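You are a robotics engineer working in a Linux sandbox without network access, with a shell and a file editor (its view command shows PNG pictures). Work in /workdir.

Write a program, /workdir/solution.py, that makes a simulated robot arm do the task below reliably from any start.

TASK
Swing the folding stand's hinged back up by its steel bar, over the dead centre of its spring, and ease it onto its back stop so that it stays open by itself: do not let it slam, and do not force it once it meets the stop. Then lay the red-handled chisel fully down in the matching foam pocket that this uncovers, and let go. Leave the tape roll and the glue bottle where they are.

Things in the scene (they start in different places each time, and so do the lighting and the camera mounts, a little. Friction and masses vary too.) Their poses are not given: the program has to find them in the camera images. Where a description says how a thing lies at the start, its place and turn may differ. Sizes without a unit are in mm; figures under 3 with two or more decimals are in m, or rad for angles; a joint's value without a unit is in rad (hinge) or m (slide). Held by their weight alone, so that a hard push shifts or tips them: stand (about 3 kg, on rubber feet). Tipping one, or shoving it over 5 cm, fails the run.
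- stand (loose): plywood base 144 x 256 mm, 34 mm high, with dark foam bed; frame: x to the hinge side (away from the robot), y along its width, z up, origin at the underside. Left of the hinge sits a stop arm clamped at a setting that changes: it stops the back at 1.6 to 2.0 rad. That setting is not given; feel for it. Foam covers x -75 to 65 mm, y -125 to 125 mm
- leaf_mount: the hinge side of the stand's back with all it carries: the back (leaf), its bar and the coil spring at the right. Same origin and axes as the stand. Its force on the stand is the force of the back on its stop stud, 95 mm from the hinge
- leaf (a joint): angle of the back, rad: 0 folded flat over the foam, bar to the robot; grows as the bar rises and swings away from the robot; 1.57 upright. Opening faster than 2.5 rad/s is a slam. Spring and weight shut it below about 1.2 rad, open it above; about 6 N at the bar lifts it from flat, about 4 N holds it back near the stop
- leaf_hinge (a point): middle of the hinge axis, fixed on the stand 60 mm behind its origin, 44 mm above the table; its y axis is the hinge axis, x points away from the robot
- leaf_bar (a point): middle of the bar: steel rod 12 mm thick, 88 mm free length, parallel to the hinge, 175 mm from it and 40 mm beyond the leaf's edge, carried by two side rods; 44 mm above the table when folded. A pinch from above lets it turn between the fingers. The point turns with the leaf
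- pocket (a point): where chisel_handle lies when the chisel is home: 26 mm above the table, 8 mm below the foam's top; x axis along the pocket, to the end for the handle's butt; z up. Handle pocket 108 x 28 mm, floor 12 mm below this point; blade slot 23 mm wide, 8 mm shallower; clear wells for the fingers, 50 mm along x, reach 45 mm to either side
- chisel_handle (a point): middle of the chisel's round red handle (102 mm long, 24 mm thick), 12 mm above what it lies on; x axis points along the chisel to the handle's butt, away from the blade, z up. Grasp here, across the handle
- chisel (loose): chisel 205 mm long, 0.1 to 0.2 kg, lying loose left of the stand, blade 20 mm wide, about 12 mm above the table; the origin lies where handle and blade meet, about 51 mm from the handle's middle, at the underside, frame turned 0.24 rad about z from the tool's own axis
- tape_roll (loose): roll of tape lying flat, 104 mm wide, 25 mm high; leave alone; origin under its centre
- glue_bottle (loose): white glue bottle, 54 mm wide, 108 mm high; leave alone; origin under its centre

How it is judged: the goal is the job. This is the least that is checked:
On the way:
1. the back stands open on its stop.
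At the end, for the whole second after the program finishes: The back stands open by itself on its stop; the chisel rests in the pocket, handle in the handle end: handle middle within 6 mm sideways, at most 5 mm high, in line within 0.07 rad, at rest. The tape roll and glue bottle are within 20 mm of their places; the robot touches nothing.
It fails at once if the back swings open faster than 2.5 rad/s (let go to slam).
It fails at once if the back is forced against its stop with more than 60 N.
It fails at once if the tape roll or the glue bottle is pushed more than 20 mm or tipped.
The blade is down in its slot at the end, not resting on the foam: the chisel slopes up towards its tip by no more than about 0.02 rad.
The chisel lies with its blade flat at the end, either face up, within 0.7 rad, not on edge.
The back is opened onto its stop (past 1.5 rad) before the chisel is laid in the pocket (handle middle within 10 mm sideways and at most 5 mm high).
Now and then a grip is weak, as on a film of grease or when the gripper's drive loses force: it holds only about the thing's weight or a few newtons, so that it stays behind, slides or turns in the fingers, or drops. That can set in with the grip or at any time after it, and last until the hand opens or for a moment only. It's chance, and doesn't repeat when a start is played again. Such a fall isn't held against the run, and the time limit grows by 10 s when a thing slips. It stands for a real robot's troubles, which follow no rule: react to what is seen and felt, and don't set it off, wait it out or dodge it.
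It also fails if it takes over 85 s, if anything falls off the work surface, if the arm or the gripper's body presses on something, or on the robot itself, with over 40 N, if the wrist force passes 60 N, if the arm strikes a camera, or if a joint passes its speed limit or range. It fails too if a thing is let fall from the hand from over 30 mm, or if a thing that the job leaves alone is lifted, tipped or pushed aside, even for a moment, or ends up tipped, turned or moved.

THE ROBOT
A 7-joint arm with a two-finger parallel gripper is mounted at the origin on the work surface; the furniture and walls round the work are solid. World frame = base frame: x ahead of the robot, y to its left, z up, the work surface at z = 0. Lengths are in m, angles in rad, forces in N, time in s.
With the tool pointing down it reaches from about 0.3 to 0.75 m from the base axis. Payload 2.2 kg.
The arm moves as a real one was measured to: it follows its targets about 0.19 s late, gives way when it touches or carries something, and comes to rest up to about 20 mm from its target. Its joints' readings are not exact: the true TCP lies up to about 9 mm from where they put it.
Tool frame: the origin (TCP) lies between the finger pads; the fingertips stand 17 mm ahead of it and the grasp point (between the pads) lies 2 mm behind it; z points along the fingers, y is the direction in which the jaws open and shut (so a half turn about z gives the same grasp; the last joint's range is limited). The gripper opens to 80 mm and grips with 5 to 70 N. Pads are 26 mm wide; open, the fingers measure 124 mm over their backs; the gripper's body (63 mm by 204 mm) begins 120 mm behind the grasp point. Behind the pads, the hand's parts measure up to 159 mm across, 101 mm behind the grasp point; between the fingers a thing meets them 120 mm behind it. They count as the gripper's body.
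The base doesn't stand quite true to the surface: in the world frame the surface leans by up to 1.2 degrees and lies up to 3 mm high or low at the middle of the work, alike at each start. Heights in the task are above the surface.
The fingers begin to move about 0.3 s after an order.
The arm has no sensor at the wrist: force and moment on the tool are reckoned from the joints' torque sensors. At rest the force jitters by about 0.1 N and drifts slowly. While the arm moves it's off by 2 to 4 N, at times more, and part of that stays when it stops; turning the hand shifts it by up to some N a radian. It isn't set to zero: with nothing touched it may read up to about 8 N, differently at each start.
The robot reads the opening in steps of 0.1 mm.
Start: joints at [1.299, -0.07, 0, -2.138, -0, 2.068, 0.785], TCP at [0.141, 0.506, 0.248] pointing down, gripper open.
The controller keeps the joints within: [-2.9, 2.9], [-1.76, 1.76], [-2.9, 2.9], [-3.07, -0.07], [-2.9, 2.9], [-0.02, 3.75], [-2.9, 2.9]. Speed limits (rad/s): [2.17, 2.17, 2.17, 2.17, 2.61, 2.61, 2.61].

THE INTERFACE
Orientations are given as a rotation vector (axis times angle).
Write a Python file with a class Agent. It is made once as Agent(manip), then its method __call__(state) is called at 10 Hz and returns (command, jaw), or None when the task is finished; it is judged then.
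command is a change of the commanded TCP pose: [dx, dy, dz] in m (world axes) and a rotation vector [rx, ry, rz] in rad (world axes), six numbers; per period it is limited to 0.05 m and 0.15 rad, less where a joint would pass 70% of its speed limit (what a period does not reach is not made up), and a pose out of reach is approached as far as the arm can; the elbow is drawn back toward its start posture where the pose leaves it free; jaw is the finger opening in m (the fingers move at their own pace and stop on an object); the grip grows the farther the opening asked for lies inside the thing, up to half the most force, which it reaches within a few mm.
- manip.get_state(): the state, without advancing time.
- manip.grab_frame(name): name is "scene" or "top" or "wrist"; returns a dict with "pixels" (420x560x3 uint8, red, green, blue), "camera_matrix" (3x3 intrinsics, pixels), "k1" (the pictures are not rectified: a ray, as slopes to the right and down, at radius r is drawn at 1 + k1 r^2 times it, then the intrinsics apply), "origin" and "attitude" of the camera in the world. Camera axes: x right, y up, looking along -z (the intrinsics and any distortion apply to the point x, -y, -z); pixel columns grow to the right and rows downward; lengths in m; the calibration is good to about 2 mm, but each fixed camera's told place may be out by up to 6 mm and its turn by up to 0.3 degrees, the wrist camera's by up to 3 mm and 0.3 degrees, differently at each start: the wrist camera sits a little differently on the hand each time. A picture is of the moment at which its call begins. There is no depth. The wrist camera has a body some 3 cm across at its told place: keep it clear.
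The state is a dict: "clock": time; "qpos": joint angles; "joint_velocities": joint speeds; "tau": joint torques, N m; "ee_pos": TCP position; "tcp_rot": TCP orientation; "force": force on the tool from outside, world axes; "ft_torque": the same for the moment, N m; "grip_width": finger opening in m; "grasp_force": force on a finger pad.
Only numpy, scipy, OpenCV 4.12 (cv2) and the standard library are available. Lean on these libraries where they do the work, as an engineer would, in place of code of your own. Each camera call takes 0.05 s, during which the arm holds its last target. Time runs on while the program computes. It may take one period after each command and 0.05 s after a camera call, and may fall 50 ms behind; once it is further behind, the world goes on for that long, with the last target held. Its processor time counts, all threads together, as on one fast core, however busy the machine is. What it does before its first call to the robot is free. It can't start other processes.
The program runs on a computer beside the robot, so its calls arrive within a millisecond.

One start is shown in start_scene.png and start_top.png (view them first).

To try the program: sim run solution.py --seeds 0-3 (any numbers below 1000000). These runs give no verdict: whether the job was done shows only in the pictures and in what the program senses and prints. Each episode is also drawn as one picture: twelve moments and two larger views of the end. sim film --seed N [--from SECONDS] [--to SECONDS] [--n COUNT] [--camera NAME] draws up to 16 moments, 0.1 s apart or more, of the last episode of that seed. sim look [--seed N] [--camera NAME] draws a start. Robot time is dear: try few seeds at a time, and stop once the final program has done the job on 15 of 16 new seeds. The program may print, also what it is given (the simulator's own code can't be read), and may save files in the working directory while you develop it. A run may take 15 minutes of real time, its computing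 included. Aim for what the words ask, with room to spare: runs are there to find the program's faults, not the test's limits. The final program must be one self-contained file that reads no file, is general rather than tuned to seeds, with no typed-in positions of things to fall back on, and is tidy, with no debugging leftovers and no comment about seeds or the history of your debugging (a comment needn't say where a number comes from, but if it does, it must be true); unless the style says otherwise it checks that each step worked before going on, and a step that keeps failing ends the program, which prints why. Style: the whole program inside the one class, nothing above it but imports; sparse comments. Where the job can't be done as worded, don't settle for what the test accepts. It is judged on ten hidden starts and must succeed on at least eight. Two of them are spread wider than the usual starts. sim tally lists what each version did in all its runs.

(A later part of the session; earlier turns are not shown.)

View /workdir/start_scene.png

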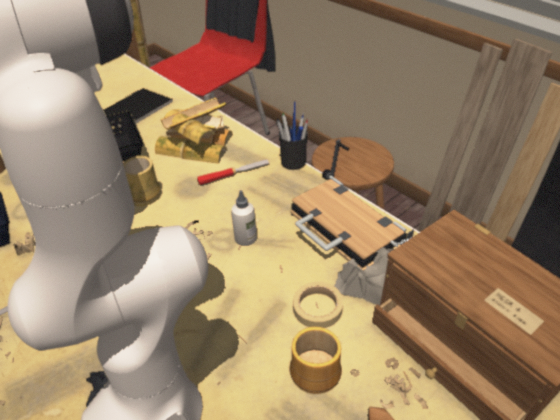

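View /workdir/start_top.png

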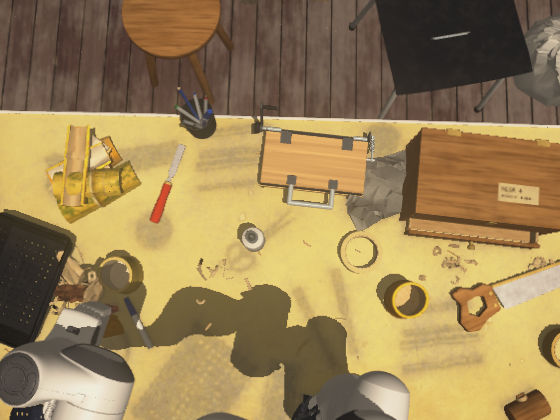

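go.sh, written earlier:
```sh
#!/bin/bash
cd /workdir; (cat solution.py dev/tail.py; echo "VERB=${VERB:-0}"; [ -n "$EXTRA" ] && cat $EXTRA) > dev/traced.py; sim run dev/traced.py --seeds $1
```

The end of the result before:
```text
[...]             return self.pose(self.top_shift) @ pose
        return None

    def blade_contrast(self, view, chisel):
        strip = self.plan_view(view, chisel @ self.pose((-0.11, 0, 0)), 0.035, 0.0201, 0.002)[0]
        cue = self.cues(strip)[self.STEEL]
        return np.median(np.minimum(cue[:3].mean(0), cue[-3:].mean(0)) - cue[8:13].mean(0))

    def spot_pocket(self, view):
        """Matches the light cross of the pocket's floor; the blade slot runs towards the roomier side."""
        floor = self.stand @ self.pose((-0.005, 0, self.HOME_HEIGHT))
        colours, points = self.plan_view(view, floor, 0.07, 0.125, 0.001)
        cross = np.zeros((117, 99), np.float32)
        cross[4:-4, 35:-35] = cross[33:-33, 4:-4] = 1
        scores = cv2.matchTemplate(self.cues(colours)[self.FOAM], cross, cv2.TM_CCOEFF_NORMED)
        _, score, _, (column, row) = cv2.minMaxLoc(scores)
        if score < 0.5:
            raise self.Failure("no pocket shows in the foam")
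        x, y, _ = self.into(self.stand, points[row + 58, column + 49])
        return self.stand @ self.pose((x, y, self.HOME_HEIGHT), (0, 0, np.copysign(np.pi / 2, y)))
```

```bash
cd /workdir; cat -n solution.py | sed -n 1,430p
```

```bash
cd /workdir; cat -n solution.py | sed -n 431,900p
```

```bash
cd /workdir; sim tally; cat dev/go.sh; cat dev/tail.py; cat dev/fin.py
```

```text
     1	import cv2
     2	import numpy as np
     3	from scipy.spatial import KDTree
     4	from scipy.spatial.transform import Rotation
     5	
     6	
     7	class Agent:
     8	    """Opens the folding stand and lays the chisel in its pocket. Poses are 4x4 matrices."""
     9	
    10	    HINGE = np.array([0.060, 0.0, 0.044])
    11	    BAR_RADIUS = 0.175
    12	    FOAM_TOP, HOME_HEIGHT = 0.034, 0.026
    13	    HANDLE_RADIUS, TIP_DISTANCE = 0.012, 0.154
    14	    BAR_JAW, HANDLE_JAW, FULL_JAW = 0.032, 0.038, 0.080
    15	    TRAVEL_HEIGHT, CARRY_HEIGHT = 0.26, 0.17
    16	    LOOK_BACK = 0.13
    17	    WRIST_RANGE = 2.8
    18	    FIRM_GRIP = 25.0
    19	    TRIES = 4
    20	    WARM, FOAM, RED, STEEL = range(4)
    21	
    22	    # Arm: link offsets a, d and twist; joint stiffness, tool stiffness and joint friction.
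    23	    LINKS = [(0, 0.333, 0), (0, 0, -1), (0, 0.316, 1), (0.0825, 0, 1),
    24	             (-0.0825, 0.384, -1), (0, 0, 1), (0.088, 0, 1)]
    25	    TOOL_LENGTH = 0.2953
    26	    JOINT_STIFFNESS = np.diag([40.0, 30, 50, 25, 35, 25, 10])
    27	    TOOL_STIFFNESS = np.diag([290.0] * 3 + [12.5] * 3)
    28	    FRICTION = np.array([0.0, 0.5, 0.0, 0.65, 0.65, 0.75, 0.32])
    29	
    30	    class Failure(Exception):
    31	        pass
    32	
    33	    class Slip(Failure):
    34	        pass
    35	
    36	    def __init__(self, manip):
    37	        cv2.setNumThreads(1)
    38	        self.manip = manip
    39	        self.jaw = self.FULL_JAW
    40	        self.camera_shift = 0.0
    41	        self.top_shift = np.zeros(3)
    42	        self.bumps = np.zeros((0, 3))
    43	        self.in_hand = None
    44	        self.disturbed = self.inspected = False
    45	        self.time_limit = 85.0
    46	        self.closed_edges = self.closed_stand_model()
    47	        self.chisel_edges = self.chisel_model()
    48	        self.job = self.run()
    49	
    50	    def __call__(self, state):
    51	        self.state = state
    52	        self.tool = self.pose(state["ee_pos"], state["tcp_rot"])
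    53	        try:
    54	            return next(self.job), self.jaw
    55	        except StopIteration:
    56	            print("Done: the back is open and the chisel lies in its pocket.")
    57	        except self.Failure as why:
    58	            print(f"Stopped: {why}.")
    59	        return None
    60	
    61	    # ---- The job
    62	
    63	    def run(self):
    64	        self.start = self.goal = self.commanded = self.tool
    65	        self.past_goals = [self.tool] * 4
    66	        self.bias = np.zeros(6)
    67	        yield from self.retry("surveying the bench", self.survey)
    68	        yield from self.retry("opening the back", self.open_back)
    69	        yield from self.ease_onto_stop()
    70	        yield from self.retry("finding the pocket", self.find_pocket)
    71	        yield from self.retry("stowing the chisel", self.stow_chisel)
    72	
    73	    def retry(self, what, step):
    74	        for attempt in range(self.TRIES):
    75	            try:
    76	                return (yield from step(attempt))
    77	            except self.Failure as why:
    78	                print(f"{self.state['clock']:.1f} s, {what}: {why}")
    79	                self.time_limit += 10 * isinstance(why, self.Slip)
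    80	            if self.state["clock"] > self.time_limit - 17:
    81	                break
    82	        yield from self.rise(self.TRAVEL_HEIGHT)
    83	        raise self.Failure(f"{what} failed {attempt + 1} times, and no tries or no time remain")
    84	
    85	    def survey(self, attempt):
    86	        if attempt:
    87	            yield from self.move(self.pose(rotvec=(0, 0, 0.15)) @ self.goal, settle=2)
    88	        top = self.picture("top")
    89	        self.stand = self.spot_stand(top)
    90	        self.clutter = np.vstack([self.spot_bottle(top), self.spot_pen_cup(top)])
    91	        self.chisel = self.spot_chisel(top)
    92	
    93	    def open_back(self, attempt):
    94	        self.jaw = self.BAR_JAW
    95	        above_bar = self.stand @ self.pose(self.bar_point(0) + [0.02, 0, 0.13], (0, 0, np.pi / 2)) @ self.grasp()
    96	        yield from self.move(above_bar, settle=3)
    97	        spotted = self.stand
    98	        self.stand = self.locate(self.closed_edges, self.stand, 0.012, 0.012, 0.02, 0.04, "the folded stand")
    99	        if attempt == 0:
   100	            self.top_shift = self.stand[:3, 3] - spotted[:3, 3]
   101	            self.clutter += self.top_shift
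   102	            if self.chisel is not None:
   103	                self.chisel = self.pose(self.top_shift) @ self.chisel
   104	
   105	        grip = self.plan_bar_grip()
   106	        yield from self.move(self.stand @ grip @ self.pose((0, 0, -0.045)), settle=5)
   107	        self.stand = self.locate(self.closed_edges, self.stand, 0.003, 0.003, 0.004, 0.008, "the folded stand")
   108	        try:
   109	            goal = self.stand @ grip
   110	            if (yield from self.approach(goal, goal[:3, 2], 0.045, 9.0)):
   111	                raise self.Failure("the fingers met something beside the bar")
   112	            yield from self.close(0.005, 0.016, "the bar")
   113	            self.stand = self.locate(self.closed_edges, self.stand, 0.003, 0.003, 0.003, 0.008, "the held bar")
   114	            # The pinched bar lies midway between the fingers, which calibrates the wrist camera sideways.
   115	            offset = self.into(self.tool, self.onto(self.stand, self.bar_point(0)))[1]
   116	            self.camera_shift -= offset
   117	            self.stand = self.pose(-offset * self.tool[:3, 1]) @ self.stand
   118	            yield from self.swing()
   119	        except self.Failure:
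   120	            self.jaw = self.BAR_JAW
   121	            yield from self.hold(6, stiff=False)
   122	            yield from self.move(self.tool @ self.pose((0, 0, -0.05)))
   123	            raise
   124	
   125	    def plan_bar_grip(self):
   126	        """Tool pose on the folded bar, in the stand's frame, clear of the bottle."""
   127	        bar = self.pose(self.bar_point(0), (0, 0, np.pi / 2))
   128	        options = [(abs(shift) * 0.2 + abs(lean) * 0.02, bar @ self.grasp(shift, lean, -0.002))
   129	                   for shift in (0, -0.01, 0.01, -0.02, 0.02) for lean in (0, 0.1, 0.2, 0.3)]
   130	        clutter = self.into(self.stand, self.clutter)
   131	        return min(options, key=lambda o: o[0] - min(self.clearance(o[1], self.BAR_JAW, clutter), 0.015))[1]
   132	
   133	    def swing(self):
   134	        """Carries the pinched bar past the dead centre, short of the earliest stop."""
   135	        held = np.linalg.inv(self.stand) @ self.tool
   136	        offset = held[:3, 3] - self.bar_point(0)
   137	        upright = self.pose(rotvec=(0, 0, np.pi / 2)) @ self.grasp()
   138	        unlean = self.gap(upright, held)[3:]
   139	        rest = self.state["force"]
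   140	        path = []
   141	        for share in self.ramp(38):
   142	            goal = self.pose(rotvec=unlean * share) @ held
   143	            goal[:3, 3] = self.bar_point(1.45 * share) + offset
   144	            path.append(self.stand @ goal)
   145	        for done, goal in enumerate(path):
   146	            yield self.servo(goal, stiff=False)
   147	            if self.state["grip_width"] < 0.005:
   148	                raise self.Slip("the bar slipped out of the fingers")
   149	            arm = self.into(self.stand, self.tool[:3, 3]) - offset - self.HINGE
   150	            slid = np.hypot(arm[0], arm[2]) - self.BAR_RADIUS > 0.008
   151	            jammed = np.linalg.norm(self.state["force"] - rest) > 25
   152	            if jammed or (slid and np.arctan2(arm[2], -arm[0]) < 1.05):
   153	                for back in path[done::-1]:
   154	                    yield self.servo(back, stiff=False)
   155	                yield from self.hold(4, stiff=False)
   156	                raise self.Failure("the back jammed") if jammed else self.Slip("the bar slid towards the fingertips")
   157	        yield from self.hold(4, stiff=False)
   158	
   159	    def ease_onto_stop(self):
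   160	        """The spring presses the bar on the far finger, which gives way until its pad feels no load."""
   161	        _, side, _ = self.into(self.stand, self.goal[:3, 3])
   162	        ahead = self.bar_point(1.45)[0]
   163	        turn = self.pose(rotvec=(0, 0, np.pi / 2)) @ self.grasp()
   164	        self.jaw = 0.016
   165	        yield from self.hold(5, stiff=False)
   166	        unloaded, angle = 0, 1.45
   167	        while unloaded < 6:
   168	            bar_x = self.into(self.stand, self.tool[:3, 3])[0] + self.state["grip_width"] / 2 - 0.006
   169	            if self.state["grasp_force"] > 0.15 or angle < 1.54:
   170	                unloaded, angle = 0, np.arccos((self.HINGE[0] - bar_x) / self.BAR_RADIUS)
   171	            else:
   172	                unloaded += 1
   173	            if self.jaw < self.FULL_JAW:
   174	                self.jaw = min(self.jaw + 0.005, self.FULL_JAW)
   175	            else:
   176	                ahead += 0.002
   177	            if ahead > self.bar_point(2.15)[0] - 0.02:
   178	                yield from self.rise(self.TRAVEL_HEIGHT)
   179	                raise self.Failure("the back met no stop")
   180	            yield self.servo(self.stand @ self.pose((ahead, side, self.bar_point(angle)[2] - 0.007)) @ turn)
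   181	        self.leaf_angle = angle
   182	        print(f"{self.state['clock']:.1f} s, the back rests on its stop at {angle:.2f} rad")
   183	        self.jaw = self.FULL_JAW
   184	        yield from self.move(self.pose((0, 0, 0.042)) @ self.goal, settle=1)
   185	
   186	    def over_foam(self, side):
   187	        return self.stand @ self.pose((-0.035, side, self.TRAVEL_HEIGHT), (0, 0, np.pi / 2)) @ self.grasp()
   188	
   189	    def find_pocket(self, attempt):
   190	        yield from self.move(self.over_foam(-0.02 * attempt), settle=3)
   191	        view = self.picture("wrist")
   192	        self.stand = self.locate(self.foam_model(), self.stand, 0.006, 0.006, 0.01, 0.015, "the foam", [view])
   193	        pocket = self.spot_pocket(view)
   194	        pocket = self.locate(self.pocket_model(), pocket, 0.003, 1e-4, 1e-4, 0.002, "the pocket", [view])
   195	        self.pocket = np.linalg.inv(self.stand) @ pocket
   196	        self.open_edges = np.vstack([self.foam_model(), self.moved(self.pocket_model(), self.pocket)])
   197	
   198	    def stow_chisel(self, attempt):
   199	        for _ in range(3):
   200	            yield from self.find_chisel()
   201	            lie = self.lie(self.chisel)
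   202	            if not self.inspected and np.linalg.norm(lie[:3, 3]) < 0.015 and lie[0, 0] > 0.995:
   203	                break
   204	            try:
   205	                yield from self.pick_chisel()
   206	                lean = self.plan_lean()
   207	                if lean is not None:
   208	                    yield from self.lay_in_pocket(lean)
   209	                    break
   210	            except self.Failure:
   211	                yield from self.set_down()
   212	                raise
   213	            print(f"{self.state['clock']:.1f} s, laying the chisel on the bench for a better grip")
   214	            yield from self.set_down()
   215	        else:
   216	            raise self.Failure("no grip leads to the pocket")
   217	        yield from self.inspect()
   218	
   219	    def find_chisel(self):
   220	        """Takes the hand over the chisel and measures how it lies; self.chisel is None while it is lost."""
   221	        self.jaw = 0.055
   222	        if self.chisel is None:
   223	            yield from self.rise(self.CARRY_HEIGHT)
   224	            yield from self.hold(6)
   225	            self.chisel = self.search_chisel()
   226	        if self.chisel is None:
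   227	            yield from self.rise(self.TRAVEL_HEIGHT)
   228	            yield from self.move(self.start, settle=1)
   229	            self.chisel = self.search_chisel()
   230	        if self.chisel is None:
   231	            yield from self.move(self.over_foam(0), settle=1)
   232	            self.chisel = self.search_chisel()
   233	        if self.chisel is None:
   234	            raise self.Failure("the chisel is not in sight")
   235	        expected, self.chisel = self.chisel, None
   236	        level, over = self.level(expected), self.plan_chisel_grip(expected) @ self.pose((0, 0, -self.LOOK_BACK))
   237	        looks = [level @ over]
   238	        if self.disturbed:
   239	            asides = [level @ self.pose(rotvec=(lean, 0, 0)) @ over for lean in (-0.3, 0.3)]
   240	            things = self.obstacles()
   241	            looks.insert(0, max(asides, key=lambda at: min(self.clearance(at, self.jaw, things), 0.015) + 0.1 * at[2, 3]))
   242	        views = []
   243	        for look in looks:
   244	            yield from self.travel(look, settle=2)
   245	            views.append(self.picture("wrist"))
   246	        guess = self.spot_chisel(views[-1], expected)
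   247	        if guess is None:
   248	            raise self.Failure("the chisel is not under the hand")
   249	        if self.disturbed:
   250	            guess = self.search_lie(guess, views)
   251	        self.chisel = self.locate(self.chisel_edges, guess, 0.004, 0.005, 0.005, 0.03, "the chisel", views[-1:])
   252	
   253	    def search_chisel(self):
   254	        chisel = self.spot_chisel(self.picture("top"))
   255	        return self.spot_chisel(self.picture("wrist")) if chisel is None else chisel
   256	
   257	    def search_lie(self, guess, views):
   258	        """A chisel that has been handled may lie high or slope, and its blade may be rolled."""
   259	        def best(guesses, spread):
   260	            fits = [self.fit(self.chisel_edges, guess, np.array(spread), views) for guess in guesses]
   261	            return max(fits, key=lambda fit: fit[1])[0]
   262	
   263	        sight = views[-1]["pose"][:3, 3] - guess[:3, 3]
   264	        sloped = best([self.pose(sight * nearer) @ guess @ self.pose(rotvec=(0, pitch, 0))
   265	                       for nearer in (0, -0.07, 0.07) for pitch in (0, -0.25, 0.25)], [0.006, 0.004, 0.01, 0.01, 0.1, 0.03])
   266	        return best([sloped @ self.pose(rotvec=(roll, 0, 0)) for roll in (0, -0.5, 0.5, -1.0, 1.0, 1.57)],
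   267	                    [0.004, 0.004, 0.005, 0.2, 0.03, 0.03])
   268	
   269	    def plan_chisel_grip(self, chisel):
   270	        """Tool pose in the levelled chisel's frame: within the wrist's range and clear of everything."""
   271	        level, home = self.level(chisel), self.stand @ self.pocket
   272	        roll = self.roll(chisel)
   273	        things = self.obstacles()
   274	        options = []
   275	        for flip in (0, np.pi):
   276	            turn = self.pose(rotvec=(0, 0, flip)) @ self.grasp()
   277	            final_lean = self.least_lean(self.pose((0, 0, 0.007)) @ turn) * self.lean_sign()
   278	            final_wrist = abs(self.last_joint(home @ self.pose(rotvec=(final_lean, 0, 0)) @ turn))
   279	            for lean in np.linspace(-0.48, 0.48, 9):
   280	                leaning = self.pose(rotvec=(lean, 0, 0)) @ self.pose((0, 0, 0.007)) @ turn
   281	                cost = 0.03 * abs(lean) + 0.06 * max(abs(roll - lean + final_lean) - 0.35, 0)
   282	                cost += max(abs(self.last_joint(level @ leaning)) - self.WRIST_RANGE, 0)
   283	                cost += 0.002 * final_wrist + 0.01 * (final_wrist > self.WRIST_RANGE)
   284	                for shift in (-0.004, -0.009, 0.002, 0.008):
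   285	                    grip = self.pose((shift, 0, 0)) @ leaning
   286	                    room = min(self.clearance(level @ grip @ self.pose((0, 0, -back)), self.HANDLE_JAW, things)
   287	                               for back in (0, 0.05))
   288	                    options.append((cost + 0.2 * abs(shift + 0.004) + 2 * max(0.01 - room, 0), grip))
   289	        return min(options, key=lambda o: o[0])[1]
   290	
   291	    def pick_chisel(self):
   292	        def gripping(deeper):
   293	            return self.level(self.chisel) @ grip @ self.pose((0, 0, deeper))
   294	
   295	        self.jaw = self.HANDLE_JAW
   296	        grip = self.plan_chisel_grip(self.chisel)
   297	        down = gripping(0)[:3, 2]
   298	        yield from self.move(gripping(-self.LOOK_BACK))
   299	        touched = yield from self.approach(gripping(-0.038), down, 0.09, 7.0)
   300	        if not touched:
   301	            self.chisel = self.locate(self.chisel_edges, self.chisel, 0.003, 0.003, 0.005, 0.02, "the chisel")
   302	            touched = yield from self.approach(gripping(0.011), down, 0.025, 5.0, by_pads=True)
   303	        lean = abs(grip[1, 2])
   304	        if touched and self.into(gripping(0), self.tool[:3, 3])[2] < -0.006 - 0.025 * lean:
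   305	            self.note_bump()
   306	            raise self.Failure("the hand met something beside the chisel")
   307	        if touched:
   308	            yield from self.move(self.goal @ self.pose((0, 0, min(0.01 * lean - 0.003, 0))), settle=3)
   309	        self.disturbed, self.inspected = True, False
   310	        yield from self.close(0.014, 0.028, "the handle")
   311	        self.in_hand = np.linalg.inv(self.tool) @ self.chisel
   312	        self.in_hand[1, 3] = 0
   313	        self.gripped = self.in_hand
   314	        self.held_red = self.red_pixels()
   315	        for goal in self.plan_lift():
   316	            yield from self.move(goal, watch=True)
   317	        self.check_grip()
   318	
   319	    def note_bump(self):
   320	        """Takes the back of the finger that was pushed to be touching an obstacle."""
   321	        side = -np.sign(self.push @ self.tool[:3, 1])
   322	        back = [(x, side * self.finger_back(self.jaw, z), z) for x in (-0.014, 0, 0.014) for z in (-0.03, -0.06, -0.09)]
   323	        self.bumps = np.vstack([self.bumps, self.onto(self.tool, back)])
   324	
   325	    def plan_lift(self):
   326	        """Straight up, or first drawn aside if the chisel lies under something."""
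   327	        things = self.obstacles()
   328	        lifted = self.pose((0, 0, 0.012)) @ self.goal
   329	        asides = [np.zeros(3)] + [far * np.array([np.cos(a), np.sin(a), 0])
   330	                                  for far in (0.03, 0.07, 0.12) for a in np.arange(8) * np.pi / 4]
   331	        options = []
   332	        for aside in asides:
   333	            drawn = self.pose(aside) @ lifted
   334	            top = self.pose((0, 0, self.CARRY_HEIGHT - drawn[2, 3])) @ drawn
   335	            poses = [self.pose(aside * share) @ lifted for share in (0.33, 0.67, 1)] + self.path(drawn, top, 10)
   336	            crowding = sum(max(0.015 - self.clearance(at, 0.024, things, self.in_hand), 0) for at in poses)
   337	            if crowding == 0 and not aside.any():
   338	                return [top]
   339	            options.append((crowding + 0.05 * np.linalg.norm(aside), [lifted, drawn, top] if aside.any() else [top]))
   340	        return min(options, key=lambda o: o[0])[1]
   341	
   342	    def lean_sign(self):
   343	        """Sense of the turn about the pocket's axis that leans the hand away from the back."""
   344	        return -np.sign(self.pocket[1, 0])
   345	
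   346	    def least_lean(self, held):
   347	        """The least lean that lets the hand, at this pose in the pocket's frame, come down past the open back."""
   348	        back = self.into(self.pocket, self.back_points())
   349	        for lean in np.arange(0, 0.5, 0.025):
   350	            turn = self.pose(rotvec=(lean * self.lean_sign(), 0, 0))
   351	            if all(self.clearance(self.pose((0, 0, h)) @ turn @ held, self.HANDLE_JAW, back) > 0.012
   352	                   for h in (0, 0.05, 0.1)):
   353	                break
   354	        return lean
   355	
   356	    def plan_lean(self):
   357	        """Lean for laying the held chisel in its pocket with the blade flat, or None if there is none."""
   358	        held, roll = self.held_upright(self.in_hand)
   359	        least = self.least_lean(held)
   360	        lean = np.clip(-roll * self.lean_sign(), least, max(least, 0.35)) * self.lean_sign()
   361	        wrist = self.last_joint(self.holding(self.in_hand, self.stand @ self.pocket, lean))
   362	        level = abs(self.in_hand[2, 0]) < 0.15
   363	        return lean if level and abs(roll + lean) < 0.5 and abs(wrist) < self.WRIST_RANGE + 0.05 else None
   364	
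   365	    def held_upright(self, in_hand):
   366	        """Tool pose in the frame of the held chisel's axis with the hand upright, and the blade's roll then."""
   367	        held = np.linalg.inv(in_hand)
   368	        lean = np.arctan2(held[1, 2], -held[2, 2])
   369	        return self.pose(rotvec=(-lean, 0, 0)) @ held, (np.pi / 2 - lean) % np.pi - np.pi / 2
   370	
   371	    def holding(self, in_hand, place, lean, height=0.0):
   372	        """Tool pose that holds the chisel's axis at a height over a place."""
   373	        return place @ self.pose((0, 0, height), (lean, 0, 0)) @ self.held_upright(in_hand)[0]
   374	
   375	    def carry(self, goal, settle=0, watch=False):
   376	        """Crosses at the lowest height that is clear, then comes down."""
   377	        things = self.obstacles()
   378	        lowest = max(self.goal[2, 3], goal[2, 3])
   379	        for height in np.maximum([0, self.CARRY_HEIGHT, self.TRAVEL_HEIGHT, self.TRAVEL_HEIGHT + 0.1], lowest):
   380	            start, end = (self.pose((0, 0, height - at[2, 3])) @ at for at in (self.goal, goal))
   381	            if all(self.clearance(at, 0.024, things, self.in_hand) > 0.02 for at in self.path(start, end, 20)):
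   382	                break
   383	        yield from self.rise(height, watch)
   384	        yield from self.move(end, 0, watch)
   385	        yield from self.move(goal, settle, watch)
   386	
   387	    def lay_in_pocket(self, lean):
   388	        def over_pocket(height):
   389	            return self.holding(self.in_hand, self.stand @ self.pocket, lean, height)
   390	
   391	        def look(spread):
   392	            self.check_grip()
   393	            self.stand = self.locate(self.open_edges, self.stand, spread, spread, 0.004, 2.5 * spread, "the open stand")
   394	
   395	        yield from self.carry(over_pocket(0.085), settle=1, watch=True)
   396	        look(0.006)
   397	        for _ in range(3):
   398	            yield from self.move(over_pocket(0.028), settle=5)
   399	            look(0.002)
   400	            yield from self.move(over_pocket(0.028), settle=1)
   401	            yield from self.approach(over_pocket(-0.005), -self.stand[:3, 2], 0.014, 5.0)
   402	            look(0.002)
   403	            fault = self.fault(self.tool @ self.in_hand, 0.007)
   404	            if not fault:
   405	                break
   406	            print(f"{self.state['clock']:.1f} s, lifting again: {fault}")
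   407	        yield from self.release()
   408	
   409	    def release(self):
   410	        self.jaw = 0.034
   411	        yield from self.hold(6, stiff=False)
   412	        if self.in_hand is not None:
   413	            self.chisel, self.in_hand = self.tool @ self.in_hand, None
   414	        yield from self.move(self.goal @ self.pose((0, 0, -0.045)))
   415	
   416	    def set_down(self):
   417	        """Lays the chisel, if still held aloft, on the bench; a drooping blade touches first and is drawn level."""
   418	        self.goal = self.past_goals[1]
   419	        if self.holds_chisel() and (self.tool @ self.in_hand)[2, 3] - self.stand[2, 3] > 0.034:
   420	            hanging = self.in_hand
   421	            along, _, down = hanging[:3, 0]
   422	            droop = max(np.arctan2(-down, abs(along)), 0)
   423	            levelled = self.pose(rotvec=(0, np.arctan2(down * np.sign(along), abs(along)), 0)) @ hanging
   424	            levelled[:3, 3] = hanging[:3, 3]
   425	            place = self.free_place(levelled)
   426	            goal = self.holding(levelled, place, np.clip(-self.held_upright(levelled)[1], -0.35, 0.35))
   427	            arc = [self.pose(self.TIP_DISTANCE * ((np.cos(a) - 1) * place[:3, 0] + [0, 0, np.sin(a) + 0.12])) @ goal
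   428	                   for a in np.linspace(droop, 0, 2 + int(droop * 14))]
   429	            yield from self.carry(arc[0])
   430	            if self.holds_chisel():
```

```text
   431	                for at in arc:
   432	                    yield self.servo(at)
   433	                yield from self.approach(self.pose((0, 0, -0.012)) @ goal, -self.stand[:3, 2], 0.025, 6.0)
   434	                self.in_hand = levelled
   435	        if self.in_hand is not None and not self.holds_chisel():
   436	            self.chisel = self.in_hand = None
   437	        yield from self.release()
   438	
   439	    def free_place(self, in_hand):
   440	        """Nearest clear place for the chisel on the bench left of the stand, turned to suit the wrist."""
   441	        here = self.level(self.tool @ in_hand)
   442	        here[2, 3] = self.stand[2, 3] + self.HANDLE_RADIUS
   443	        things = KDTree(self.obstacles()[:, :2])
   444	        body = np.outer(np.linspace(-self.TIP_DISTANCE, 0.05, 10), [1, 0, 0])
   445	        home = self.stand @ self.pocket
   446	        turn = min((self.pose(rotvec=(0, 0, flip)) @ self.grasp() for flip in (0, np.pi)),
   447	                   key=lambda turn: abs(self.wrist_angle(home @ turn)))
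   448	        held = self.held_upright(in_hand)[0]
   449	        options = []
   450	        for spin in (0, -0.35, 0.35, -0.7, 0.7):
   451	            for dx, dy in np.mgrid[-0.2:0.21:0.04, -0.12:0.33:0.04].reshape(2, -1).T:
   452	                place = self.pose((dx, dy, 0)) @ here @ self.pose(rotvec=(0, 0, spin))
   453	                points = self.onto(place, body)
   454	                x, y, _ = self.into(self.stand, points).T
   455	                gaps = things.query(points[:, :2])[0]
   456	                wrist = max(abs(self.wrist_angle(place @ grip)) for grip in (turn, held))
   457	                faults = [x.max() - 0.03, 0.15 - y.min(), abs(np.hypot(*place[:2, 3]) - 0.54) - 0.13,
   458	                          0.04 - gaps.min(), 0.07 - gaps[7], 0.1 * (wrist - 2.65)]
   459	                options.append((20 * np.maximum(faults, 0).sum() + np.hypot(dx, dy) + 0.05 * abs(spin), place))
   460	        return min(options, key=lambda o: o[0])[1]
   461	
   462	    def inspect(self):
   463	        """Measures the laid chisel from two sides, each picture referred to the stand."""
   464	        self.jaw, self.inspected = 0.06, True
   465	        facing = self.pose(rotvec=(0, 0, np.copysign(np.pi / 2, self.stand[:3, 1] @ self.tool[:3, 0])))
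   466	        middle = self.onto(self.pocket, [-0.05, 0, 0]) - 0.05 * facing[:3, 0]
   467	        views = []
   468	        for lean, distance in ((0.3, 0.11), (-0.03, 0.215)):
   469	            look = self.pose(middle, (0, -lean, 0)) @ facing @ self.grasp(height=distance)
   470	            yield from self.move(self.stand @ look, settle=2)
   471	            view = self.picture("wrist")
   472	            stand = self.locate(self.open_edges, self.stand, 0.006, 0.006, 0.004, 0.015, "the open stand", [view])
   473	            view["pose"] = self.stand @ np.linalg.inv(stand) @ view["pose"]
   474	            views.append(view)
   475	        guess, self.chisel = self.chisel, None
   476	        self.chisel = self.locate(self.chisel_edges, guess, 0.004, 0.006, 0.05, 0.03, "the laid chisel", views, roll=0.3)
   477	        fault = self.fault(self.chisel, 0.0045)
   478	        if fault:
   479	            raise self.Failure(fault)
   480	
   481	    def lie(self, chisel):
   482	        return np.linalg.inv(self.stand @ self.pocket) @ chisel
   483	
   484	    def fault(self, chisel, play):
   485	        """What is wrong with how the chisel lies in the pocket, if anything."""
   486	        lie = self.lie(chisel)
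   487	        tip = self.onto(lie, [-self.TIP_DISTANCE, 0, 0])
   488	        if np.hypot(*lie[:2, 3]) > 0.0055 or lie[2, 3] > play:
   489	            return "the handle is not down in its pocket"
   490	        if abs(tip[1]) > 0.005 or tip[2] - lie[2, 3] > play:
   491	            return "the blade is not down in its slot"
   492	        return "the blade is not flat" if abs(self.roll(chisel)) > 0.6 else None
   493	
   494	    def red_pixels(self):
   495	        return self.cues(self.manip.grab_frame("wrist")["pixels"][::2, 200:360:2].astype(np.float32))[self.RED] < -0.15
   496	
   497	    def holds_chisel(self):
   498	        return self.in_hand is not None and self.state["grip_width"] > 0.014
   499	
   500	    def watch_grip(self, look):
   501	        weak = self.state["grasp_force"] < self.FIRM_GRIP
   502	        if weak or look:
   503	            red = self.red_pixels()
   504	            if weak or (red & self.held_red).sum() < 0.8 * (red | self.held_red).sum():
   505	                self.check_grip()
   506	                self.held_red = red
   507	        if weak:
   508	            raise self.Slip("the grip on the chisel is weak")
   509	
   510	    def check_grip(self):
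   511	        """Measures the chisel in the hand; fails if it has moved much."""
   512	        if not self.holds_chisel():
   513	            raise self.Slip("the chisel dropped")
   514	        view = self.picture("wrist")
   515	        tool, spread = view["tool"], np.array([0.002, 0.002, 0.002, 0.01, 0.008, 0.02])
   516	        pose, share = self.fit(self.chisel_edges, tool @ self.gripped, spread, [view])
   517	        if share < 0.75:
   518	            guesses = [tool @ self.pose((0, 0, 0.007), (0, droop * np.sign(self.gripped[0, 0]), 0))
   519	                       @ self.pose((0, 0, -0.007)) @ self.gripped for droop in (-0.2, 0, 0.2, 0.45, 0.7, 1.0, 1.3)]
   520	            fits = [self.fit(self.chisel_edges, guess, spread * [3, 1, 3, 1, 15, 1], [view]) for guess in guesses]
   521	            pose, share = max(fits + [(pose, share + 0.1)], key=lambda fit: fit[1])
   522	        self.in_hand = np.linalg.inv(tool) @ pose
   523	        moved = self.gap(self.in_hand, self.gripped)
   524	        if share < 0.35 or np.linalg.norm(moved[:3]) > 0.007 or abs(moved[4]) > 0.13:
   525	            raise self.Slip("the chisel moved in the fingers")
   526	
   527	    # ---- Motion
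   528	
   529	    def servo(self, goal, stiff=True):
   530	        """One period's command. Stiff: corrects the tracking error; otherwise the arm stays compliant."""
   531	        push = self.bias.copy()
   532	        if stiff:
   533	            error = sum(w * self.gap(old, self.tool) for w, old in zip((0.3, 0.55, 0.15), self.past_goals))
   534	            limit = np.repeat([0.003, 0.012], 3)
   535	            error = np.clip(error, -limit, limit)
   536	            self.bias = np.clip(self.bias + 0.15 * error, -8 * limit, 8 * limit)
   537	            jac = self.arm(self.state["qpos"])[1]
   538	            wanted = np.tanh(np.linalg.pinv(jac) @ self.gap(goal, self.tool) / 0.004)
   539	            stiffness = self.JOINT_STIFFNESS + jac.T @ self.TOOL_STIFFNESS @ jac
   540	            push = self.bias + 0.3 * error + jac @ np.linalg.solve(stiffness, self.FRICTION * wanted)
   541	        target = self.pose(rotvec=push[3:]) @ goal
   542	        target[:3, 3] = goal[:3, 3] + push[:3]
   543	        command = self.gap(target, self.commanded)
   544	        command /= max(1, np.linalg.norm(command[:3]) / 0.049, np.linalg.norm(command[3:]) / 0.149)
   545	        place = self.commanded[:3, 3] + command[:3]
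   546	        self.commanded = self.pose(rotvec=command[3:]) @ self.commanded
   547	        self.commanded[:3, 3] = place
   548	        self.goal = goal
   549	        self.past_goals = self.past_goals[1:] + [goal]
   550	        return command
   551	
   552	    def hold(self, periods, stiff=True):
   553	        for _ in range(periods):
   554	            yield self.servo(self.goal, stiff)
   555	
   556	    def path(self, start, end, periods=None):
   557	        """Straight path that turns the hand the way round which its last joint allows."""
   558	        ends = []
   559	        for at in (start, end):
   560	            heading = np.arctan2(at[1, 3], at[0, 3]) + np.pi / 4 - self.wrist_angle(at)
   561	            ends.append(np.r_[at[:3, 3], self.gap(at, self.pose(rotvec=(0, 0, heading)) @ self.grasp())[3:], heading])
   562	        change = ends[1] - ends[0]
   563	        way, lean = np.linalg.norm(change[:3]), np.linalg.norm(change[3:6])
   564	        seconds = max(0.2, 2.2 * way ** 0.5, way / 0.25, lean / 0.4, abs(change[6]) / 0.85)
   565	        steps = ends[0] + np.outer(self.ramp(periods or int(np.ceil(seconds * 10))), change)
   566	        down = self.grasp()
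   567	        return [self.pose(at[:3], at[3:6]) @ self.pose(rotvec=(0, 0, at[6])) @ down for at in steps]
   568	
   569	    def move(self, goal, settle=0, watch=False):
   570	        for i, at in enumerate(self.path(self.goal, goal) + [goal] * settle):
   571	            yield self.servo(at)
   572	            if watch:
   573	                self.watch_grip(look=i % 3 == 2)
   574	
   575	    def rise(self, height, watch=False):
   576	        if self.goal[2, 3] < height - 0.005:
   577	            yield from self.move(self.pose((0, 0, height - self.goal[2, 3])) @ self.goal, watch=watch)
   578	
   579	    def travel(self, goal, settle):
   580	        """Goes straight if that is clear, otherwise over the top of the open back."""
   581	        things = self.obstacles()
   582	        if any(self.clearance(at, self.jaw, things) < 0.012 for at in self.path(self.goal, goal, 15)):
   583	            yield from self.rise(self.TRAVEL_HEIGHT)
   584	            yield from self.move(self.pose((0, 0, self.TRAVEL_HEIGHT - goal[2, 3])) @ goal)
   585	        yield from self.move(goal, settle)
   586	
   587	    def approach(self, goal, direction, speed, force, by_pads=False):
   588	        """Steady approach along a direction that stops on contact; says whether there was one."""
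   589	        way = (goal[:3, 3] - self.goal[:3, 3]) @ direction
   590	        felt = []
   591	        for left in np.r_[np.arange(way, 0, -speed / 10), np.zeros(4)]:
   592	            yield self.servo(self.pose(-left * direction) @ goal)
   593	            felt.append(self.state["force"])
   594	            self.push = np.mean(felt[-2:], axis=0) - np.median(felt, axis=0)
   595	            pushing = len(felt) > 5 and -self.push @ direction > force
   596	            if pushing or (by_pads and self.state["grasp_force"] > 0.6):
   597	                self.goal = self.pose((self.tool[:3, 3] - self.goal[:3, 3]) @ direction * direction) @ self.goal
   598	                self.past_goals = [self.goal] * 4
   599	                return True
   600	        return False
   601	
   602	    def close(self, least, most, what):
   603	        """Grips, and grips anew if the pads do not feel the full force."""
   604	        opening = self.jaw
   605	        for _ in range(2):
   606	            self.jaw = 0.0
   607	            for _ in range(10):
   608	                yield self.servo(self.goal, stiff=False)
   609	                if self.state["grasp_force"] > self.FIRM_GRIP:
   610	                    break
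   611	            yield from self.hold(1, stiff=False)
   612	            if not least < self.state["grip_width"] < most:
   613	                raise self.Failure(f"the fingers did not close on {what}")
   614	            if self.state["grasp_force"] > self.FIRM_GRIP:
   615	                return
   616	            self.jaw = opening
   617	            yield from self.hold(6, stiff=False)
   618	        raise self.Slip(f"the grip on {what} is weak")
   619	
   620	    # ---- Geometry
   621	
   622	    @staticmethod
   623	    def pose(place=(0, 0, 0), rotvec=(0, 0, 0)):
   624	        matrix = np.eye(4)
   625	        matrix[:3, :3] = cv2.Rodrigues(np.array(rotvec, float))[0]
   626	        matrix[:3, 3] = place
   627	        return matrix
   628	
   629	    @staticmethod
   630	    def gap(a, b):
   631	        return np.r_[a[:3, 3] - b[:3, 3], Rotation.from_matrix(a[:3, :3] @ b[:3, :3].T).as_rotvec()]
   632	
   633	    @staticmethod
   634	    def onto(pose, points):
   635	        return np.asarray(points) @ pose[:3, :3].T + pose[:3, 3]
   636	
   637	    @staticmethod
   638	    def into(pose, points):
   639	        return (points - pose[:3, 3]) @ pose[:3, :3]
   640	
   641	    @staticmethod
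   642	    def ramp(periods):
   643	        return (1 - np.cos(np.pi * np.arange(1, periods + 1) / periods)) / 2
   644	
   645	    @staticmethod
   646	    def wrist_angle(tool):
   647	        """Roughly the last joint's angle with the tool pointing down."""
   648	        angle = np.arctan2(tool[1, 3], tool[0, 3]) + np.pi / 4 - np.arctan2(tool[1, 0], tool[0, 0])
   649	        return (angle + np.pi) % (2 * np.pi) - np.pi
   650	
   651	    def arm(self, joints):
   652	        """Tool pose and Jacobian."""
   653	        link, axes = np.eye(4), []
   654	        for (a, d, twist), q in zip(self.LINKS, joints):
   655	            link = link @ self.pose((a, 0, 0), (twist * np.pi / 2, 0, 0)) @ self.pose((0, 0, d), (0, 0, q))
   656	            axes.append(link[:3, 2:])
   657	        tool, axes = link @ self.pose((0, 0, self.TOOL_LENGTH), (0, 0, -np.pi / 4)), np.array(axes)
   658	        return tool, np.c_[np.cross(axes[..., 0], tool[:3, 3] - axes[..., 1]), axes[..., 0]].T
   659	
   660	    def last_joint(self, tool):
   661	        """The last joint's angle at a tool pose, with the elbow up."""
   662	        joints = np.array([np.arctan2(tool[1, 3], tool[0, 3]), 0.3, 0, -2.0, 0, 2.3, self.wrist_angle(tool)])
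   663	        for _ in range(5):
   664	            reached, jac = self.arm(joints)
   665	            jac[:, 2] = 0
   666	            joints += np.clip(np.linalg.pinv(jac) @ self.gap(tool, reached), -0.5, 0.5)
   667	        return joints[6]
   668	
   669	    def grasp(self, shift=0.0, lean=0.0, height=0.0):
   670	        """Tool pose from above on a rod that lies along x."""
   671	        return self.pose((shift, 0, 0), (lean, 0, 0)) @ self.pose((0, 0, height), (np.pi, 0, 0))
   672	
   673	    def level(self, pose):
   674	        """The same place and heading, lying level with the bench."""
   675	        x, y, _ = pose[:3, 0] @ self.stand[:3, :3]
   676	        level = self.stand @ self.pose(rotvec=(0, 0, np.arctan2(y, x)))
   677	        level[:3, 3] = pose[:3, 3]
   678	        return level
   679	
   680	    @staticmethod
   681	    def roll(chisel):
   682	        """The blade's roll away from flat, either face up."""
   683	        return (np.arctan2(chisel[2, 1], chisel[2, 2]) + np.pi / 2) % np.pi - np.pi / 2
   684	
   685	    def bar_point(self, angle):
   686	        return self.HINGE + self.BAR_RADIUS * np.array([-np.cos(angle), 0, np.sin(angle)])
   687	
   688	    @staticmethod
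   689	    def round_thing(centre, profile):
   690	        """Points on an upright round thing, from its radii and heights."""
   691	        turn = np.arange(0, 2 * np.pi, 0.25)
   692	        return np.array([(centre[0] + r * np.cos(a), centre[1] + r * np.sin(a), z) for r, z in profile for a in turn])
   693	
   694	    def back_points(self):
   695	        """The open back's face, bar and stop arm, in the stand's frame."""
   696	        leaf = [(-r, y, -0.006) for r in np.linspace(0, 0.135, 12) for y in np.linspace(-0.125, 0.14, 18)]
   697	        bar = [(-r, y, -0.006) for r in (0.15, 0.165, 0.181) for y in np.linspace(-0.056, 0.056, 8)]
   698	        stop = [(-r, y, 0.008 + 0.15 * r) for r in np.linspace(0, 0.108, 9) for y in (0.1, 0.12, 0.14)]
   699	        knob = [(x, y, z) for x in (-0.014, 0, 0.014) for y in (0.135, 0.152) for z in (-0.014, 0, 0.014)]
   700	        return self.onto(self.pose(self.HINGE, (0, self.leaf_angle, 0)), leaf + bar + stop + knob)
   701	
   702	    def obstacles(self):
   703	        rim = self.edges([(68, 128, 34), (-77, 128, 34), (-77, -128, 34), (68, -128, 34), (68, 128, 34)], 0)[::4, :3]
   704	        return np.vstack([self.clutter, self.bumps, self.onto(self.stand, np.vstack([self.back_points(), rim]))])
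   705	
   706	    @staticmethod
   707	    def finger_back(opening, z):
   708	        return opening / 2 + 0.004 + 0.3 * (0.022 - z)
   709	
   710	    def clearance(self, tool, opening, points, held=None):
   711	        """Least distance from the points to the fingers, the gripper's body, the camera and a held chisel."""
   712	        boxes = [(0, z, 0.014, self.finger_back(opening, z), 0.01) for z in np.arange(0.007, -0.12, -0.02)]
   713	        boxes = np.array(boxes + [(0, -0.18, 0.032, 0.102, 0.058), (0.06, -0.175, 0.03, 0.025, 0.025)])
   714	        centres = np.c_[boxes[:, 0], np.zeros(len(boxes)), boxes[:, 1]]
   715	        outside = abs(self.into(tool, points)[:, None] - centres) - boxes[:, 2:]
   716	        room = (np.linalg.norm(np.maximum(outside, 0), axis=2) + np.minimum(outside.max(axis=2), 0)).min(initial=1)
   717	        if held is not None:
   718	            local = self.into(tool @ held, points)
   719	            local[:, 0] -= np.clip(local[:, 0], 0.008 - self.TIP_DISTANCE, 0.043)
   720	            room = min(room, np.linalg.norm(local, axis=1).min() - self.HANDLE_RADIUS)
   721	        return room
   722	
   723	    # ---- Edge models: rows of point, direction, radius, wall depth and colour cue.
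   724	    # Seen from the camera, the cue rises towards the right of an edge's direction.
   725	
   726	    @staticmethod
   727	    def edges(corners, cue, radius=0.0, wall=0.0, margin=2.0):
   728	        """Samples a chain of corners; all sizes given in mm."""
   729	        corners, rows = np.array(corners, float), []
   730	        radii = np.broadcast_to(radius, len(corners))
   731	        for a, b, ra, rb in zip(corners, corners[1:], radii, radii[1:]):
   732	            length = np.linalg.norm(b - a)
   733	            for s in np.linspace(margin, length - margin, max(int(length / 3), 1)) / length:
   734	                rows.append([*(a + s * (b - a)) / 1000, *(b - a) / length, (ra + s * (rb - ra)) / 1000, wall / 1000, cue])
   735	        return np.array(rows)
   736	
   737	    def moved(self, edges, pose):
   738	        return np.c_[self.onto(pose, edges[:, :3]), edges[:, 3:6] @ pose[:3, :3].T, edges[:, 6:]]
   739	
   740	    def closed_stand_model(self):
   741	        parts = []
   742	        for side in (-1, 1):
   743	            for x0, x1, y, half in ((26, 56, 75 * side, 13), (-72, -50.5, 50 * side, 11)):
   744	                plate = [(x1, y + half, 51.5), (x0, y + half, 51.5), (x0, y - half, 51.5), (x1, y - half, 51.5)]
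   745	                outline = plate if x0 > 0 else plate[2:] + plate[:2]
   746	                parts.append(self.edges(outline, self.WARM))
   747	            parts.append(self.edges([(-107, 50 * side, 44), (-80, 50 * side, 44)], self.STEEL, 6))
   748	            parts.append(self.edges([(-80, 50 * side, 44), (-107, 50 * side, 44)], self.STEEL, 6))
   749	            parts.append(self.edges([(-115, -43 * side, 44), (-115, 43 * side, 44)], self.STEEL, 6))
   750	        return np.vstack(parts)
   751	
   752	    def foam_model(self):
   753	        rim = [(45, 125, 34), (-75, 125, 34), (-75, -125, 34), (45, -125, 34)]
   754	        parts = [self.edges(rim, self.FOAM, wall=18)]
   755	        for x in (-55, 45):
   756	            for y in (-112, 112):
   757	                pin = [(x + 4.5 * np.cos(a), y - 4.5 * np.sin(a), 35) for a in np.linspace(0, 2 * np.pi, 11)]
   758	                parts.append(self.edges(pin, self.FOAM, margin=1.39))
   759	        return np.vstack(parts)
   760	
   761	    def pocket_model(self):
   762	        half = [(-54, 14), (-25, 14), (-25, 45), (25, 45), (25, 14), (54, 14)]
   763	        rim = half + [(x, -y) for x, y in half[::-1]]
   764	        return self.edges([(x, y, 8) for x, y in rim], self.FOAM, wall=18, margin=3)
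   765	
   766	    def chisel_model(self):
   767	        along = [(x, 0, 0) for x in (-46, -35, -20, 0, 12, 25, 42)]
   768	        radii = [10.8, 10.1, 9.9, 11.1, 11.7, 12.0, 12.0]
   769	        blade = [(-70.4, 3.3, 1), (-79.6, 7.9, 1), (-155.6, 7.9, 1), (-155.6, -7.9, 1), (-79.6, -7.9, 1), (-70.4, -3.3, 1)]
   770	        return np.vstack([
   771	            self.edges(along, self.RED, radii), self.edges(along[::-1], self.RED, radii[::-1]),
   772	            self.edges([(44.6, -6, 3.1), (44.6, 6, 3.1)], self.RED, 5, wall=6.2),
   773	            self.edges([(-48.9, 6, 7.8), (-48.9, -6, 7.8)], self.RED, 1),
   774	            self.edges(blade, self.STEEL, 1)])
   775	
   776	    # ---- Vision
   777	
   778	    def picture(self, name):
   779	        state = self.manip.get_state()
   780	        view = self.manip.grab_frame(name)
   781	        view["pose"] = self.pose(view["origin"], view["attitude"])
   782	        view["hidden"] = np.zeros(view["pixels"].shape[:2], np.uint8)
   783	        if name == "wrist":
   784	            tool = view["tool"] = self.pose(state["ee_pos"], state["tcp_rot"])
   785	            view["pose"][:3, 3] += self.camera_shift * tool[:3, 1]
   786	            inner = state["grip_width"] / 2
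   787	            for side in (-1, 1):
   788	                finger = [(x * half, side * (inner + y), z) for x in (-1, 1)
   789	                          for half, thick, z in ((0.011, 0.005, 0.019), (0.016, 0.04, -0.11)) for y in (0, thick)]
   790	                outline = self.project(view, self.onto(tool, finger), distort=False)
   791	                cv2.fillConvexPoly(view["hidden"], cv2.convexHull(outline.astype(np.int32)), 1)
   792	        return view
   793	
   794	    def project(self, view, points, distort=True):
   795	        local = self.into(view["pose"], points)
   796	        slopes = local[..., :2] / local[..., 2:] * [-1, 1]
   797	        if distort:
   798	            slopes = slopes * (1 + view["k1"] * np.minimum((slopes ** 2).sum(-1, keepdims=True), 3))
   799	        return slopes * np.diag(view["camera_matrix"])[:2] + view["camera_matrix"][:2, 2]
   800	
   801	    @staticmethod
   802	    def sample(image, pixels):
   803	        return cv2.remap(image, pixels.astype(np.float32), None, cv2.INTER_LINEAR, borderMode=cv2.BORDER_REPLICATE)
   804	
   805	    def plan_view(self, view, plane, half_x, half_y, step):
   806	        """The picture laid on a plane, and the plane's point for each of its pixels."""
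   807	        x, y = np.meshgrid(np.arange(-half_x, half_x, step), np.arange(-half_y, half_y, step))
   808	        points = self.onto(plane, np.dstack([x, y, 0 * x]))
   809	        return self.sample(view["pixels"], self.project(view, points)).astype(np.float32), points
   810	
   811	    @staticmethod
   812	    def cues(colours):
   813	        r, g, b = np.moveaxis(colours + 4, -1, 0)
   814	        warm = (r - b) / (r + b)
   815	        return np.array([2 * warm, 0.3 * np.log(r) + warm, (abs(g - b) + g - r) / (g + r), 2 * warm - 0.5 * np.log(b)])
   816	
   817	    def outline(self, view, edges, pose):
   818	        """Where the edges show in a view, and their normals there."""
   819	        world = self.moved(edges, pose)
   820	        points, along = world[:, :3], world[:, 3:6]
   821	        sight = points - view["pose"][:3, 3]
   822	        out = np.cross(sight, along)
   823	        out /= np.linalg.norm(out, axis=1, keepdims=True)
   824	        wall_seen = out @ pose[:3, 2] < 0
   825	        points = points + out * world[:, 6:7] - np.outer(world[:, 7] * wall_seen, pose[:3, 2])
   826	        pixels = self.project(view, points)
   827	        tangent = self.project(view, points + 0.001 * along) - pixels
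   828	        return pixels, tangent[:, ::-1] * [-1, 1] / np.linalg.norm(tangent, axis=1, keepdims=True)
   829	
   830	    def find_edges(self, view, edges, pose, reach):
   831	        """Searches across each edge; gives which were found, where, and the share of the visible ones."""
   832	        pixels, normals = self.outline(view, edges, pose)
   833	        steps = np.arange(-reach - 2, reach + 2.1, 0.5)
   834	        colours = self.sample(view["pixels"], pixels[:, None] + steps[:, None] * normals[:, None]).astype(float)
   835	        rows = np.arange(len(edges))
   836	        cue = self.cues(colours)[edges[:, 8].astype(int), rows]
   837	        rise = cue[:, 6:-2] - cue[:, 2:-6]
   838	        best = np.argmax(rise * (1 - 0.4 * (steps[4:-4] / reach) ** 2), axis=1)
   839	        window = colours[rows[:, None], best[:, None] + np.arange(1, 8)]
   840	        contrast = window[:, -1] - window[:, 0]
   841	        blend = np.einsum("nkc,nc->nk", window - window[:, :1], contrast) / ((contrast ** 2).sum(1)[:, None] + 1e-6)
   842	        offsets = steps[best + 4] + np.clip(3.5 * (0.5 - blend.mean(1)), -1, 1)
   843	        found = pixels + offsets[:, None] * normals
   844	        height, width = view["hidden"].shape
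   845	        visible = (pixels > 3).all(1) & (pixels < [width - 4, height - 12]).all(1)
   846	        visible &= self.sample(view["hidden"], pixels[None])[0] == 0
   847	        return visible & (rise[rows, best] > 0.12), found, normals, visible
   848	
   849	    def fit(self, edges, guess, spread, views):
   850	        """Robust least-squares pose about a guess; also the share of visible edge points that agree with it."""
   851	        def posed(x):
   852	            return guess @ self.pose(x[:3] * spread[:3], x[3:] * spread[3:])
   853	
   854	        x = np.zeros(6)
   855	        distance = np.linalg.norm(views[0]["pose"][:3, 3] - guess[:3, 3])
   856	        first = np.clip(2.5 * spread[0] * views[0]["camera_matrix"][0, 0] / distance, 5, 22)
   857	        for reach in np.round(np.geomspace(first, 2, 5)):
   858	            matches = [self.find_edges(view, edges, posed(x), reach) for view in views]
   859	
   860	            def misses(x):
   861	                return np.concatenate([((self.outline(view, edges[ok], posed(x))[0] - found[ok]) * normals[ok]).sum(1)
   862	                                       for view, (ok, found, normals, _) in zip(views, matches)])
   863	
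   864	            miss = misses(x)
   865	            slopes = np.array([(misses(x + 0.01 * unit) - miss) / 0.01 for unit in np.eye(6)]).T
   866	            step = np.zeros(6)
   867	            for scale in np.geomspace(reach, max(reach / 8, 0.5), 6):
   868	                weighted = slopes.T / (1 + ((miss + slopes @ step) / scale) ** 2) / 2
   869	                step = -np.linalg.solve(weighted @ slopes + np.eye(6), weighted @ miss + x)
   870	            x += step
   871	        agreeing = np.exp(-(misses(x) / 1.4) ** 2).sum()
   872	        return posed(x), agreeing / max(sum(match[3].sum() for match in matches), 40)
   873	
   874	    def locate(self, edges, guess, across, height, tilt, turn, what, views=None, roll=None):
   875	        spread = np.array([across, across, height, roll or tilt, tilt, turn])
   876	        pose, share = self.fit(edges, guess, spread, views or [self.picture("wrist")])
   877	        if share < 0.4:
   878	            raise self.Failure(f"{what} is not seen where it should be")
   879	        return pose
   880	
   881	    def work_area(self, view, height, step):
   882	        return self.plan_view(view, self.pose((0.5, 0.15, height)), 0.35, 0.6, step)
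   883	
   884	    def spot_stand(self, view):
   885	        """Matches the pattern of steel plates and bar on wood, at every turn."""
   886	        step, size = 0.003, 101
   887	        colours, points = self.work_area(view, 0.049, step)
   888	        warm = self.cues(colours)[self.WARM]
   889	        pattern = np.zeros((300, 300), np.float32)
   890	        steel = [(26, 58, 62, 88), (-72, -50, 39, 61), (-121, -75, 44, 56), (-121, -109, 0, 56)]
   891	        for value, boxes in ((1, [(-75, 56, 0, 125), (-132, -78, 0, 68)]), (-1, steel)):
   892	            for x0, x1, y0, y1 in boxes:
   893	                pattern[150 + y0:150 + y1, 150 + x0:150 + x1] = value
   894	        pattern[:150] = pattern[150:][::-1]
   895	        pattern[pattern > 0] = (pattern < 0).sum() / (pattern > 0).sum()
   896	        pattern = cv2.resize(pattern, (size, size), interpolation=cv2.INTER_AREA)
   897	        best = (-np.inf, None)
   898	        for turn in np.arange(-0.8, 0.81, 0.04):
   899	            spin = cv2.getRotationMatrix2D((size // 2, size // 2), -np.degrees(turn), 1)
   900	            scores = cv2.filter2D(np.clip(warm, 0, 0.6), -1, cv2.warpAffine(pattern, spin, (size, size)))
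```

```text
versions 1-4: 4 runs
version 5, dev/traced.py: 1 runs, on seeds 1; peak wrist force 8 N, highest fall 0 mm, largest shift of a thing to be left alone 0 mm
version 6, dev/traced.py: 2 runs, on seeds 2,23; peak wrist force 35 N, highest fall 0 mm, largest shift of a thing to be left alone 0 mm
version 7, dev/traced.py: 2 runs, on seeds 23,33; peak wrist force 9 N, highest fall 0 mm, largest shift of a thing to be left alone 0 mm
version 8, dev/traced.py: 9 runs, on seeds 3-11; peak wrist force 7 N, highest fall 0 mm, largest shift of a thing to be left alone 0 mm
version 9, dev/traced.py: 1 runs, on seeds 12; peak wrist force 6 N, highest fall 0 mm, largest shift of a thing to be left alone 0 mm
version 10, dev/traced.py: 1 runs, on seeds 13; peak wrist force 7 N, highest fall 88 mm, largest shift of a thing to be left alone 0 mm
version 11, dev/traced.py: 1 runs, on seeds 14; peak wrist force 7 N, highest fall 63 mm, largest shift of a thing to be left alone 0 mm
version 12, dev/traced.py: 1 runs, on seeds 16; peak wrist force 6 N, highest fall 75 mm, largest shift of a thing to be left alone 0 mm
version 13, dev/traced.py: 1 runs, on seeds 17; peak wrist force 7 N, highest fall 54 mm, largest shift of a thing to be left alone 0 mm
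version 14, dev/traced.py: 1 runs, on seeds 18; peak wrist force 7 N, highest fall 0 mm, largest shift of a thing to be left alone 0 mm
version 15, dev/traced.py: 1 runs, on seeds 44; peak wrist force 7 N, highest fall 0 mm, largest shift of a thing to be left alone 0 mm
version 16, dev/traced.py: 1 runs, on seeds 19; peak wrist force 20 N, highest fall 9 mm, largest shift of a thing to be left alone 0 mm
The program as it stands hasn't run.
#!/bin/bash
cd /workdir; (cat solution.py dev/tail.py; echo "VERB=${VERB:-0}"; [ -n "$EXTRA" ] && cat $EXTRA) > dev/traced.py; sim run dev/traced.py --seeds $1


import pickle as _pk, os as _os, time as _tm
_Base = Agent
class Agent(_Base):
    def __init__(s, m):
        super().__init__(m); s.log=[]; s.fr=[]; s.name=None
    def _f(s,T): return np.round(np.r_[T[:3,3]*1e3,Rotation.from_matrix(T[:3,:3]).as_euler('xyz')*1e3],1).tolist()
    def __call__(s, st):
        try: r=super().__call__(st)
        except Exception:
            import traceback; print(traceback.format_exc()); r=None
        g=s.job; names=[]
        while g is not None and getattr(g,'gi_frame',None) is not None: names.append(g.gi_code.co_name); g=g.gi_yieldfrom
        s.log.append(dict(st,goal=s.goal,cmd=s.commanded,jaw=s.jaw,tag='/'.join(names[2:])))
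        if 'swing' in names:
            if not hasattr(s,'r0') or s.log[-2]['tag'].find('swing')<0: s.r0=s.into(s.stand,s.tool[:3,3])-s.bar_point(0); s.rmax=0
            a=s.into(s.stand,s.tool[:3,3])-s.r0-s.HINGE
            if np.arctan2(a[2],-a[0])<1.05: s.rmax=max(s.rmax,np.hypot(a[0],a[2])-.175)
        if r is None:
            print('  swing radial %.1f'%(1e3*getattr(s,'rmax',0)))
            for n in('wrist','top','scene'): s.picture(n)
            k=0
            while _os.path.exists('/workdir/data/run_%s_%d.pkl'%(s.name,k)): k+=1
            _pk.dump((s.log,s.fr),open('/workdir/data/run_%s_%d.pkl'%(s.name,k),'wb')); print('saved run_%s_%d'%(s.name,k))
        return r
    def picture(s,name):
        v=super().picture(name); v['name']=name; v['st']=s.state; v['pose0']=v['pose'].copy(); s.fr.append(v)
        if s.name is None: s.name='%04d'%(int(abs(v['origin'][0])*1e7)%10000)
        return v
    def locate(s,edges,guess,a,h,tilt,turn,what,views=None,roll=None):
        views=views or [s.picture('wrist')]
        p,sh=s.fit(edges,guess,np.array([a,a,h,roll or tilt,tilt,turn]),views)
        views[-1].setdefault('fits',[]).append((what,edges,p))
        if VERB or sh<0.75: print('  %.1f %s %s %.2f'%(s.state['clock'],what,s._f(p),sh))
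        if what=='the pocket' and VERB: print('  pocket',s._f(np.linalg.inv(s.stand)@p))
        if sh<0.4: raise s.Failure(what+' is not seen where it should be')
        return p
    def check_grip(s):
        try: super().check_grip()
        finally:
            s.fr[-1].setdefault('fits',[]).append(('held',s.chisel_edges,s.fr[-1]['tool']@s.in_hand))
            if VERB or np.linalg.norm(s.gap(s.in_hand,s.gripped)*[1,1,1,.1,.1,.1])>.004: print('  %.1f in hand %s w=%.1f'%(s.state['clock'],s._f(s.pose(rotvec=(np.pi,0,0))@s.in_hand),s.state['grip_width']*1e3))
    def fault(s,c,play):
        L=np.linalg.inv(s.stand@s.pocket)@c
        if np.linalg.norm(L[:3,3])<.03: print('  %.1f lie %s tip %s'%(s.state['clock'],s._f(L),np.round(s.onto(L,[-.154,0,0])[1:]*1e3,1)))
        return super().fault(c,play)
    def plan_lean(s):
        l=super().plan_lean(); print('  lean',l,'camshift %.1f'%(s.camera_shift*1e3),'q7 %.2f'%s.state['qpos'][6]); return l
from vw import *
import sys
ims=[]
for n in sys.argv[1:]:
    log,fr=load(n); w=fr[-3]; a=fr[0]['pixels'][100:290,190:400]; b=fr[-2]['pixels'][100:290,190:400]
    z=(255*(w['pixels'][30:270,200:360]/255.)**.7).astype(np.uint8)
    mix=np.dstack([a[...,2],b[...,2],b[...,2]])
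    t=np.vstack([cv2.resize(b,(265,240)),cv2.resize(mix,(265,240))])
    im=np.hstack([cv2.resize(z,None,fx=2,fy=2,interpolation=cv2.INTER_CUBIC),t]); cv2.putText(im,n,(5,18),0,.6,(255,0,255),2); ims.append(im)
while len(ims)%4: ims.append(ims[0]*0)
save('o',np.vstack([np.hstack(ims[i:i+4]) for i in range(0,len(ims),4)]))
```

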